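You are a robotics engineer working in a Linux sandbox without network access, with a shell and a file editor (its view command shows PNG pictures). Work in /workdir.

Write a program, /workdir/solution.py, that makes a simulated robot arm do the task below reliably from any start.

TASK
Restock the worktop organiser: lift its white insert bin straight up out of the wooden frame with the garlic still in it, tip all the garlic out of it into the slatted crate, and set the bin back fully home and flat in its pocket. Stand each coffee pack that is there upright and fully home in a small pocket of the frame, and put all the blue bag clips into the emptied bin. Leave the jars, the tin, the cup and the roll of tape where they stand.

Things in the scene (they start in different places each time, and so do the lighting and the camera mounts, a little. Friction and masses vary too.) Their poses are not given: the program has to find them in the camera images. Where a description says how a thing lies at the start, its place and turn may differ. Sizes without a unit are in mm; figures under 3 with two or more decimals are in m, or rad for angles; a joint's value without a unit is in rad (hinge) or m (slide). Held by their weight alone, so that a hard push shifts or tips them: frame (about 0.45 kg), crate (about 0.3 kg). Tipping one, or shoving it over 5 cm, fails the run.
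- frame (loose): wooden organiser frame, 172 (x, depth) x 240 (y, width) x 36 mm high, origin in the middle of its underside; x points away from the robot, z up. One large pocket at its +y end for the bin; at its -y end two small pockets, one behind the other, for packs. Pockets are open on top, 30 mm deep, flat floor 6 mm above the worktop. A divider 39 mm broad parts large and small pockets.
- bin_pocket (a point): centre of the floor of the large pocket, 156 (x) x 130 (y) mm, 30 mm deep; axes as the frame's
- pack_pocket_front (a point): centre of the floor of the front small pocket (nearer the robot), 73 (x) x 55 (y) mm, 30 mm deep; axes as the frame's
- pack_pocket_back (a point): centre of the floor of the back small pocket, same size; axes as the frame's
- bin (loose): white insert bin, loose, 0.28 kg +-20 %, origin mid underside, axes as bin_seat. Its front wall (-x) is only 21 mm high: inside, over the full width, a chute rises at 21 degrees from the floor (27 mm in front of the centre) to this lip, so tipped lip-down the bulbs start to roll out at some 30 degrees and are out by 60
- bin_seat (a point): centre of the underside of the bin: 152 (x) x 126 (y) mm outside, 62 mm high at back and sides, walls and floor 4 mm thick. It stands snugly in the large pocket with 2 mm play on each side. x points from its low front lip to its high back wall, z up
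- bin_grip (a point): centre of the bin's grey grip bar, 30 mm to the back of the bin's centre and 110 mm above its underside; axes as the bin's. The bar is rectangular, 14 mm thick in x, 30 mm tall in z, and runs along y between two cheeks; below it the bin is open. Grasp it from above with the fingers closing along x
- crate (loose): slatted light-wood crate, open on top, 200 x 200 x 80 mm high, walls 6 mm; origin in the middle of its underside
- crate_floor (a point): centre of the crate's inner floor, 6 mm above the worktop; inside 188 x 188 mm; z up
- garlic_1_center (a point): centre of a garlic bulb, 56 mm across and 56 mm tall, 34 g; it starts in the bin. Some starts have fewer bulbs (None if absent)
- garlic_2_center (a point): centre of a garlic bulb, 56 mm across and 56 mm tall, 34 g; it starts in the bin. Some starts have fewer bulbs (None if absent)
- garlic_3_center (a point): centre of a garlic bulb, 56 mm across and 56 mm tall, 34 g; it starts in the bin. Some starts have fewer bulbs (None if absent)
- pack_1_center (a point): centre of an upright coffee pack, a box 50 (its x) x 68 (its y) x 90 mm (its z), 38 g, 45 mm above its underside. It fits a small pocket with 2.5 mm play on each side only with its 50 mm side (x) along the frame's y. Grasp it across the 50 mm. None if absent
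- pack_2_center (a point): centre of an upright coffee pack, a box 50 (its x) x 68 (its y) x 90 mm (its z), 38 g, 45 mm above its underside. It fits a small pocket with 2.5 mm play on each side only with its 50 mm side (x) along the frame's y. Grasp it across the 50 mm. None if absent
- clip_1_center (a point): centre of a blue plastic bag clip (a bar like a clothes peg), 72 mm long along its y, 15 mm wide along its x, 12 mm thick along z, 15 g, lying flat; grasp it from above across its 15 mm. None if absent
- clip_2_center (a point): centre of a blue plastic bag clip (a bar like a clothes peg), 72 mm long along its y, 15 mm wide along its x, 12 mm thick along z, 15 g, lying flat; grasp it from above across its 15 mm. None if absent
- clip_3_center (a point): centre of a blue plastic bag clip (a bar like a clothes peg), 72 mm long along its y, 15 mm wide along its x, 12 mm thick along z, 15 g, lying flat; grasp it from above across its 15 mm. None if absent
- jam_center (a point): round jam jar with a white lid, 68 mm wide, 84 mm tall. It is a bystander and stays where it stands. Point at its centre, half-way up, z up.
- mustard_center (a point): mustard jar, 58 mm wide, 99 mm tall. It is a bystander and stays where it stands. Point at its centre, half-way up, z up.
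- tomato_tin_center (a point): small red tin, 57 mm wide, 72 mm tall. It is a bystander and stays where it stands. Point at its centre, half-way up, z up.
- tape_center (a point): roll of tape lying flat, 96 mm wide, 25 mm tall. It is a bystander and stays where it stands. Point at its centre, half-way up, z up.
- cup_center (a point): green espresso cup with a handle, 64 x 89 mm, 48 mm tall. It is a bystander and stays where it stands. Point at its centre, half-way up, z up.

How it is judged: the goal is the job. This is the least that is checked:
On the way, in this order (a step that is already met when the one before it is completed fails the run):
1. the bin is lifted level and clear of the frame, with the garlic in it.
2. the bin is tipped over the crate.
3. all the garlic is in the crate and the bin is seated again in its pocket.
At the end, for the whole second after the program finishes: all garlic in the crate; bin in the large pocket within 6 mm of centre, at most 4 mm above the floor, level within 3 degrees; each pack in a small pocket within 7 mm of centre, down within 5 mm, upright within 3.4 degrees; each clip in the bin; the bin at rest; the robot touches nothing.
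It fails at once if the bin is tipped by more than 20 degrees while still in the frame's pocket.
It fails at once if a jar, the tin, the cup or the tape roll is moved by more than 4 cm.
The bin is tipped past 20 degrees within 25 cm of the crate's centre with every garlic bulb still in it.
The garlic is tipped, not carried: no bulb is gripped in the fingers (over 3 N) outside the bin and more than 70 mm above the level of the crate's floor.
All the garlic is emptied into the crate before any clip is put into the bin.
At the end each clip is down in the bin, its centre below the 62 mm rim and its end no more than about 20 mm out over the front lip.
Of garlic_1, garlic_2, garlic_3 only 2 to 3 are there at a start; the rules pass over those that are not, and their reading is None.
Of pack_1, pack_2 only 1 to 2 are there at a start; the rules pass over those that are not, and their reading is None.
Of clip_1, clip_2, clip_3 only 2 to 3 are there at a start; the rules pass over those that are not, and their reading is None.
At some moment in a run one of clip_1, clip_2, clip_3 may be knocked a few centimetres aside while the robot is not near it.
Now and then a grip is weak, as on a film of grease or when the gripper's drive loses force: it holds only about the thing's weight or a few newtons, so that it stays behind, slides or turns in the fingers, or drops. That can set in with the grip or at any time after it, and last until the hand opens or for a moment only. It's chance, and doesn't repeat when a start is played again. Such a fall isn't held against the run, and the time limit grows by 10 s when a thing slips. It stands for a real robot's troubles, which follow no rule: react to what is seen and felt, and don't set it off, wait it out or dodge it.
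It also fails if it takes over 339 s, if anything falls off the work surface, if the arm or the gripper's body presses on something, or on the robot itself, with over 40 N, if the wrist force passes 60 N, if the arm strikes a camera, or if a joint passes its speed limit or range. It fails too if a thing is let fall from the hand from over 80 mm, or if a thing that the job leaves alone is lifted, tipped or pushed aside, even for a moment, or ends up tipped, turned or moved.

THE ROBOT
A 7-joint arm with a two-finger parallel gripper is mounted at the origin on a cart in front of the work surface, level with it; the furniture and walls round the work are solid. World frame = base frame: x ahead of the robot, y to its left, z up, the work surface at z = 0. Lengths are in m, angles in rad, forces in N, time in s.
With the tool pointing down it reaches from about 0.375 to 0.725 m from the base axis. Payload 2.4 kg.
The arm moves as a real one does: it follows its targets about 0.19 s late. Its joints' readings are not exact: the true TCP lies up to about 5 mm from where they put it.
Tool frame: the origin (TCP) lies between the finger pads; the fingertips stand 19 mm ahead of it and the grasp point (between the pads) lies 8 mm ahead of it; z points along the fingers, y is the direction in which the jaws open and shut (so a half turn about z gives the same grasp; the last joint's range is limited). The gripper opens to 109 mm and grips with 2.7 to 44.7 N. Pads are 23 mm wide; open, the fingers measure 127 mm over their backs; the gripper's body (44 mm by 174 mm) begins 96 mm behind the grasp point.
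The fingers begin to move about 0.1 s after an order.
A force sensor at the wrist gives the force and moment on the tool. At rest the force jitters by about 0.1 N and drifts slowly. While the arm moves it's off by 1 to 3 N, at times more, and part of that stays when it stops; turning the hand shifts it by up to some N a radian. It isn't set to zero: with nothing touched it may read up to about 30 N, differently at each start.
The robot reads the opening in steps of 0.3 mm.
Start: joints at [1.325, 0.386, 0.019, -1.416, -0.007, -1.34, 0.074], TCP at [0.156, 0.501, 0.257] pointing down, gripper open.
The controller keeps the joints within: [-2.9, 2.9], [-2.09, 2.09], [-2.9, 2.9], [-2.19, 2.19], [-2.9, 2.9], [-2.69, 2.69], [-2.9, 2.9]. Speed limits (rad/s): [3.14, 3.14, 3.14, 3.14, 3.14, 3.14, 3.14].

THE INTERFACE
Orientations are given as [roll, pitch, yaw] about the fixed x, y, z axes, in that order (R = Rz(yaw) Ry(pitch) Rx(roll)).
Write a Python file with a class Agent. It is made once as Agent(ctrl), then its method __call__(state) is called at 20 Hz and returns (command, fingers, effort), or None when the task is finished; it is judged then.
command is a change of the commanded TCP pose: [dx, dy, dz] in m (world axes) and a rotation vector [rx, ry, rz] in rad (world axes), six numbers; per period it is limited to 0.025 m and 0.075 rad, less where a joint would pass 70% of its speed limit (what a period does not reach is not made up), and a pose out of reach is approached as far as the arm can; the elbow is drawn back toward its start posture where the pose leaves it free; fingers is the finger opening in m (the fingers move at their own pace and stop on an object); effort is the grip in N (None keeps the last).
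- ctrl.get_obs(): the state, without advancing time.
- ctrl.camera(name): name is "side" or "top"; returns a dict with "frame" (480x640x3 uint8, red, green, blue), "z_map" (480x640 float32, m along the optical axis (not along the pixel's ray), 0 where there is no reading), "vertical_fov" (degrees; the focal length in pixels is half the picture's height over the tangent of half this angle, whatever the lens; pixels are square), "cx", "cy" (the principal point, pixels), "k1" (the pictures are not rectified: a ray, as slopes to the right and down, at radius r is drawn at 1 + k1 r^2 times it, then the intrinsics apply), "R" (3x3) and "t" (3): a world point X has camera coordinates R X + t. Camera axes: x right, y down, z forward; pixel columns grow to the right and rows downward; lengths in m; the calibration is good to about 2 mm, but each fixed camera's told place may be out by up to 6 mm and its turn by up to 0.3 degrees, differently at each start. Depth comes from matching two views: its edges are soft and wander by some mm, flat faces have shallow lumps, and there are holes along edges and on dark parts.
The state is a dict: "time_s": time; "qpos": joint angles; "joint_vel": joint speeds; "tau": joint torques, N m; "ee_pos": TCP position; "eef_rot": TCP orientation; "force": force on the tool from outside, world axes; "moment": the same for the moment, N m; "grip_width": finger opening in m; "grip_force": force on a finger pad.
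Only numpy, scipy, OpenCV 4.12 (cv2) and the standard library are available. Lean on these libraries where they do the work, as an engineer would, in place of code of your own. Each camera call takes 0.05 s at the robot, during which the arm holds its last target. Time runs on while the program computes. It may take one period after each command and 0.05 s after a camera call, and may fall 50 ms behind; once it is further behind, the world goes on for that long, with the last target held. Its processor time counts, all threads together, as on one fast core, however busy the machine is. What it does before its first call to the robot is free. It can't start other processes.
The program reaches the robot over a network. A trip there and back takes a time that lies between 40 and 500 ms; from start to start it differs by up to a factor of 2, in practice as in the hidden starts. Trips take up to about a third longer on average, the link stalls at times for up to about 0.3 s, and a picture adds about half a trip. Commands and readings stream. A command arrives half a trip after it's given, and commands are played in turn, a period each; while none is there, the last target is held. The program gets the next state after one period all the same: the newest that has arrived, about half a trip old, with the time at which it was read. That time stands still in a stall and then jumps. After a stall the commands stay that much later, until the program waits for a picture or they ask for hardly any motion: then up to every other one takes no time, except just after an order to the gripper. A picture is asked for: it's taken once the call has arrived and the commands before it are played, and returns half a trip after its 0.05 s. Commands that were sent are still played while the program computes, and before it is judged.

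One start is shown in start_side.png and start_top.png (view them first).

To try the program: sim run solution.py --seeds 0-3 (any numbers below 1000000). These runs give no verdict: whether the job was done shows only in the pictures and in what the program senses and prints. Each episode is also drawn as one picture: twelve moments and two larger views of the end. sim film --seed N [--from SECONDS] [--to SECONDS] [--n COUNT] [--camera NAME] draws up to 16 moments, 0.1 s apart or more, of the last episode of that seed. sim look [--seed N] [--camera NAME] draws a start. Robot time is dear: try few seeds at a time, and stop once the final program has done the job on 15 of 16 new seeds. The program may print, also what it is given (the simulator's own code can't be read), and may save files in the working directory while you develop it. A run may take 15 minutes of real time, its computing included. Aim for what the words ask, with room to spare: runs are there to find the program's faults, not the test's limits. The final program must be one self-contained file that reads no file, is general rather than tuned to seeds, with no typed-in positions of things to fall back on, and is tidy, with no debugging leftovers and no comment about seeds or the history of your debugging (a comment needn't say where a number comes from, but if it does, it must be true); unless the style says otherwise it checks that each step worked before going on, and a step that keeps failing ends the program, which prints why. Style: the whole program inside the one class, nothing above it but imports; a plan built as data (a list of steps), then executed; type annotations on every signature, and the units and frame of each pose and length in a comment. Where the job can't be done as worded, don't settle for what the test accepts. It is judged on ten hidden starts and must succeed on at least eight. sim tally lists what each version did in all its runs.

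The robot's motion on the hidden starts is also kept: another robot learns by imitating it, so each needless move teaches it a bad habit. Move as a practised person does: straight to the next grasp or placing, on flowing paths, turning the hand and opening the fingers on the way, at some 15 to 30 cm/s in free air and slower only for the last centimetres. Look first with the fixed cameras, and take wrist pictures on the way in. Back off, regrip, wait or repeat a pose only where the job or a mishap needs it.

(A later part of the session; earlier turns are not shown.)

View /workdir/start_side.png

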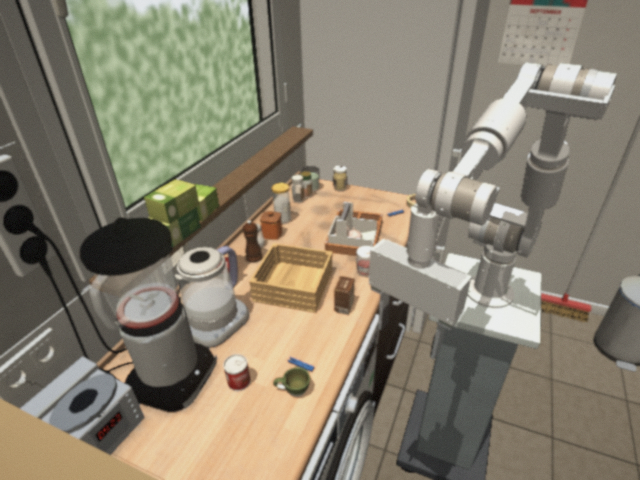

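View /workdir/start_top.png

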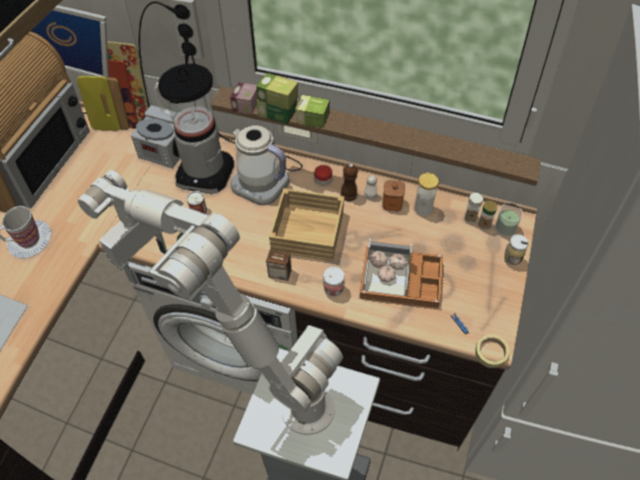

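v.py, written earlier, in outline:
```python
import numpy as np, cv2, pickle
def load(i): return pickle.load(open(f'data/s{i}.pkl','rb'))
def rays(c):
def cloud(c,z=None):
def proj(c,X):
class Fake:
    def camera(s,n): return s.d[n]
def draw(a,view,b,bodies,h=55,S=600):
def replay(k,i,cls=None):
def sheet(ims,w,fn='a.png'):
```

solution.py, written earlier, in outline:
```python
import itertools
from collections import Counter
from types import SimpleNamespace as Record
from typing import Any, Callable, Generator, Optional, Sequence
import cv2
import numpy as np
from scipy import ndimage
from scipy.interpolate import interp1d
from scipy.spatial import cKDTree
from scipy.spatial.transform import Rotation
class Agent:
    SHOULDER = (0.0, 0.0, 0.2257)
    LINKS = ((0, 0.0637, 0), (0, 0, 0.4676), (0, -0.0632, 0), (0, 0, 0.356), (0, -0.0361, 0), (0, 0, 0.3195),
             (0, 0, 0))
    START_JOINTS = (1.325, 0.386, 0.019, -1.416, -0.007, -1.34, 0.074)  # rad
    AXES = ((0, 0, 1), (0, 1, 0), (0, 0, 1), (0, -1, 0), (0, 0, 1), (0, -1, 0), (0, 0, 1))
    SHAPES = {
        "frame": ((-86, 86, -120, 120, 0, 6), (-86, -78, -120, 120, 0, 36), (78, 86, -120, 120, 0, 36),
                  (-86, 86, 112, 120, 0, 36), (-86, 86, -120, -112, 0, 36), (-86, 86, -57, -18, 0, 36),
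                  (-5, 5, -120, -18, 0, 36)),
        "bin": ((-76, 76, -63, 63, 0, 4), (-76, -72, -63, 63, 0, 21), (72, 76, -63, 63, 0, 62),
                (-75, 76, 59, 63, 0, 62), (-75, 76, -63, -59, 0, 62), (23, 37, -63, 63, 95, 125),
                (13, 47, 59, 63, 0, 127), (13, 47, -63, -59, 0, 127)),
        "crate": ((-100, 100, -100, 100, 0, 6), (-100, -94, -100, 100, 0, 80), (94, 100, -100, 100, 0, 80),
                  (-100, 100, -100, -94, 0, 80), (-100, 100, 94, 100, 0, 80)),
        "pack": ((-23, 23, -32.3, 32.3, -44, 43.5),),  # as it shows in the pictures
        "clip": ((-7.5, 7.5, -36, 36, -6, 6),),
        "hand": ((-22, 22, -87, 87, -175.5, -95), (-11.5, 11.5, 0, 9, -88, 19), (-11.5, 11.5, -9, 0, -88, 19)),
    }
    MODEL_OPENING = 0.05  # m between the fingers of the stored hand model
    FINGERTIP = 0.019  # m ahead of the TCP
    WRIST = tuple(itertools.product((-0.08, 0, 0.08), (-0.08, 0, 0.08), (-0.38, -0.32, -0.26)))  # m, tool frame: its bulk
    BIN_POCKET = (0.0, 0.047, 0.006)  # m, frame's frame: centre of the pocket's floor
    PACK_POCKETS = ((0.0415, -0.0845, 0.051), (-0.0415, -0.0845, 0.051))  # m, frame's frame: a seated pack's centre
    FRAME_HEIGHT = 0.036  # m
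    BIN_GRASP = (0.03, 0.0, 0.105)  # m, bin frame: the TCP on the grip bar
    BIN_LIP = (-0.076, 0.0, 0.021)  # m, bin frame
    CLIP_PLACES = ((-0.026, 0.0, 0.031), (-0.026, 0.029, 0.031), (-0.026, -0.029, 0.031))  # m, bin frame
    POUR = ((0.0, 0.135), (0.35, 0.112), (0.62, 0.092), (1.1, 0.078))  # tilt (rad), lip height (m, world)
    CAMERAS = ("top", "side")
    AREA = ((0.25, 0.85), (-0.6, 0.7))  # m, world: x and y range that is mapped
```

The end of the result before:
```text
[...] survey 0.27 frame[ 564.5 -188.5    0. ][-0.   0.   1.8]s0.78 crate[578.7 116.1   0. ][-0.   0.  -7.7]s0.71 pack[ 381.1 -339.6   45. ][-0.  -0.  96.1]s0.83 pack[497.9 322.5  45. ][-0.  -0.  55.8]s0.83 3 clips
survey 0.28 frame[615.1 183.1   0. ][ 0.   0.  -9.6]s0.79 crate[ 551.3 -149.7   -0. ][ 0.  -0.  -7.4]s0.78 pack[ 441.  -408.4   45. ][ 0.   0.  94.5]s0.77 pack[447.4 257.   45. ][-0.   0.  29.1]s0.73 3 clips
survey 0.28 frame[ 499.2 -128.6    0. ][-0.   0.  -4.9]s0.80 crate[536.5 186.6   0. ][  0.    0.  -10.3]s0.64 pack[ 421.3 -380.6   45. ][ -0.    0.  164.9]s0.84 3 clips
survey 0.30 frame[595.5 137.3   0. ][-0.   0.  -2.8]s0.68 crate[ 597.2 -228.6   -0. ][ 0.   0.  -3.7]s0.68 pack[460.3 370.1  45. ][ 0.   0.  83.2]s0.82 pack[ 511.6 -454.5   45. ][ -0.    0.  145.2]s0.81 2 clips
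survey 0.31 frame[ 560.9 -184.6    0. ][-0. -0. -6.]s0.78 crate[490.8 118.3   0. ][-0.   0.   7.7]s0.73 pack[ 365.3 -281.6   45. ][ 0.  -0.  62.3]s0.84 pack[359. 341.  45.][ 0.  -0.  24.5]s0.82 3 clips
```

```bash
cd /workdir; cat > t8.py <<'E'
from v import *
import dbg,time
from solution import Agent
for k in(51900,63198):
    for i in range(4):
        a=replay(k,i);a.desc=lambda b:dbg.Agent.desc(a,b)
        for b in[a.frame,a.crate,a.bin,*a.packs,*a.clips]: b.lost=False;b.seen=0;b.surface=a.models[b.kind].surface
        if i>1:a.bin.freedom=a.SEATED
        if i>2:a.packs[0].freedom=a.SEATED
        t=time.process_time();list(a._look());print(k,i,a.note,len(a.clips),[a._doubtful(b) for b in(a.bin,*a.packs)],time.process_time()-t)
        if i>1:
          for b in(a.bin,*a.packs):
            if b is not a.held:
                w=a.desc(b);b.lost=True;t=time.process_time();a._relocate(b);print('   ',w,a.desc(b),a.note,b.freedom==a.SEATED,round(time.process_time()-t,2))
    a.held=None;p=a.packs[1]
    for xy in([.4,.2],[.38,-.3],a.crate.pose[:2,3]):
      for yaw in(0,1.5,3):
        p.pose=a._pose((*xy,.025),(0,0,yaw))@a._pose(turn=(0,np.pi/2,0));t=time.process_time()
        try:g,w,pl=a._plan_regrasp(p);print(xy,yaw,np.degrees(a._vector(g)[3:]),w,pl[:3,3]*1000,pl[:3,2],round(time.process_time()-t,2))
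        except RuntimeError as e:print(xy,yaw,e)
E
OMP_NUM_THREADS=1 python3 t8.py
```

```text
51900 0 (0.5189942932128906, 0.5501339508056641) 3 [False, False, False] 0.16070977999999997
51900 1 (0.5538004380238207, 0.58702846430525) 3 [False, False, False] 0.15333425099999998
51900 2 (0.4682515131962764, 0.496346603988053) 3 [False, False, False] 0.18872698600000004
    bin*[ 0. 47.  6.][-0.  0. -0.]s0.84 bin*[ 0.3 45.9  6. ][-0.  -0.  -0.1]s0.86 ([0.46, 0.46, 0.46, 0.46, 0.49], 1047) True 0.52
    pack[ 488.  -368.5   45. ][-0.   0.  -0.1]s0.88 pack[ 488.  -368.3   44.8][-0.7  0.8 -0.5]s0.92 ([0.42, 0.4, 0.44, 0.46, 0.46], 579) False 0.36
51900 3 (0.505417014979109, 0.5357420358778555) 3 [False, False, False] 0.13399809100000004
    bin*[ 0.2 46.3  6. ][-0. -0. -0.]s0.86 bin*[ 0.3 45.7  6. ][-0.   0.  -0.3]s0.88 ([0.45, 0.46, 0.47, 0.47, 0.52], 961) True 0.49
    pack*[ 41.5 -84.5  51. ][ 0.  0. 90.]s0.76 pack*[ 41.2 -85.   51. ][-0.  -0.  90.1]s0.84 ([0.33, 0.33, 0.39, 0.31, 0.39], 272) True 0.28
[0.4, 0.2] 0 [180.  45.   0.] 0.068 [ 402.5 -322.5   45. ] [0. 0. 1.] 0.09
[0.4, 0.2] 1.5 [180.   45.   85.9] 0.068 [ 402.5 -297.5   45. ] [0. 0. 1.] 0.09
[0.4, 0.2] 3 [180.   30.   -8.1] 0.068 [ 377.5 -322.5   25. ] [-0.6 -0.8  0. ] 0.09
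[0.38, -0.3] 0 [180.  45.   0.] 0.068 [ 402.5 -297.5   45. ] [0. 0. 1.] 0.09
[0.38, -0.3] 1.5 [180.    0.  -94.1] 0.068 [ 402.5 -297.5   25. ] [0.6 0.8 0. ] 0.09
[0.38, -0.3] 3 [180.    0.   -8.1] 0.068 [ 377.5 -322.5   25. ] [-0.6 -0.8  0. ] 0.09
[ 0.6 -0.1] 0 [180.  30.   0.] 0.068 [ 502.5 -322.5   45. ] [0. 0. 1.] 0.09
[ 0.6 -0.1] 1.5 [180.  -45.  -94.1] 0.068 [ 402.5 -297.5   45. ] [0. 0. 1.] 0.09
[ 0.6 -0.1] 3 [180.    0.   -8.1] 0.068 [ 502.5 -347.5   25. ] [-0.6 -0.8  0. ] 0.09
63198 0 (0.5389877102239345, 0.5713269728373707) 3 [False, False, False] 0.15813156400000006
63198 1 (0.4974443236393715, 0.5272909830577338) 3 [False, False, False] 0.19139641299999965
63198 2 (0.4433021767194881, 0.46990030732265736) 3 [False, False, False] 0.2525188150000002
    bin*[-0. 47.  6.][ 0.  0. -0.]s0.79 bin*[ 0.1 47.   6. ][-0.   0.   0.1]s0.79 ([0.39, 0.41, 0.41, 0.41, 0.44], 798) True 0.55
    pack[498.6 322.9  45. ][-0.  -0.  55.9]s0.85 pack[498.8 322.8  44.5][-0.4 -0.3 56. ]s0.86 ([0.51, 0.51, 0.51, 0.51, 0.51], 1019) False 0.37
63198 3 ([0.17, 0.19, 0.23, 0.26, 0.26], 128) 3 [False, True, False] 0.5299686460000004
    bin*[ 0.1 47.   6. ][-0.   0.   0.1]s0.79 bin*[-0.1 46.9  6. ][-0.   0.   0.1]s0.80 ([0.31, 0.37, 0.43, 0.38, 0.45], 775) True 0.59
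    pack*[ 32.8 -56.9  69.6][-91.1   1.2  -1.5]s0.61 pack*[ 32.9 -56.9  69.7][-91.    1.   -1.4]s0.61 ([0.22, 0.19, 0.23, 0.26, 0.26], 128) False 0.33
[0.4, 0.2] 0 [180.  30.   0.] 0.068 [427.5 377.5  45. ] [0. 0. 1.] 0.1
[0.4, 0.2] 1.5 [180.   30.   85.9] 0.068 [427.5 377.5  45. ] [0. 0. 1.] 0.09
[0.4, 0.2] 3 [180.    0.   -8.1] 0.068 [427.5 402.5  25. ] [-0.7  0.7  0. ] 0.1
[0.38, -0.3] 0 [180.  45.   0.] 0.068 [ 402.5 -272.5   45. ] [0. 0. 1.] 0.1
[0.38, -0.3] 1.5 [180.    0.  -94.1] 0.068 [ 402.5 -272.5   25. ] [0.6 0.8 0. ] 0.1
[0.38, -0.3] 3 [180.    0.   -8.1] 0.068 [ 377.5 -347.5   25. ] [-0.7 -0.7  0. ] 0.1
[0.6 0.1] 0 [180.  30.   0.] 0.068 [502.5 327.5  45. ] [0. 0. 1.] 0.1
[0.6 0.1] 1.5 [180.   30.   85.9] 0.068 [502.5 327.5  45. ] [0. 0. 1.] 0.1
[0.6 0.1] 3 [180.    0.   -8.1] 0.068 [427.5 402.5  25. ] [-0.7  0.7  0. ] 0.1
/workdir/t8.py:19: UserWarning: Gimbal lock detected. Setting third angle to zero since it is not possible to uniquely determine all angles.
  try:g,w,pl=a._plan_regrasp(p);print(xy,yaw,np.degrees(a._vector(g)[3:]),w,pl[:3,3]*1000,pl[:3,2],round(time.process_time()-t,2))
```

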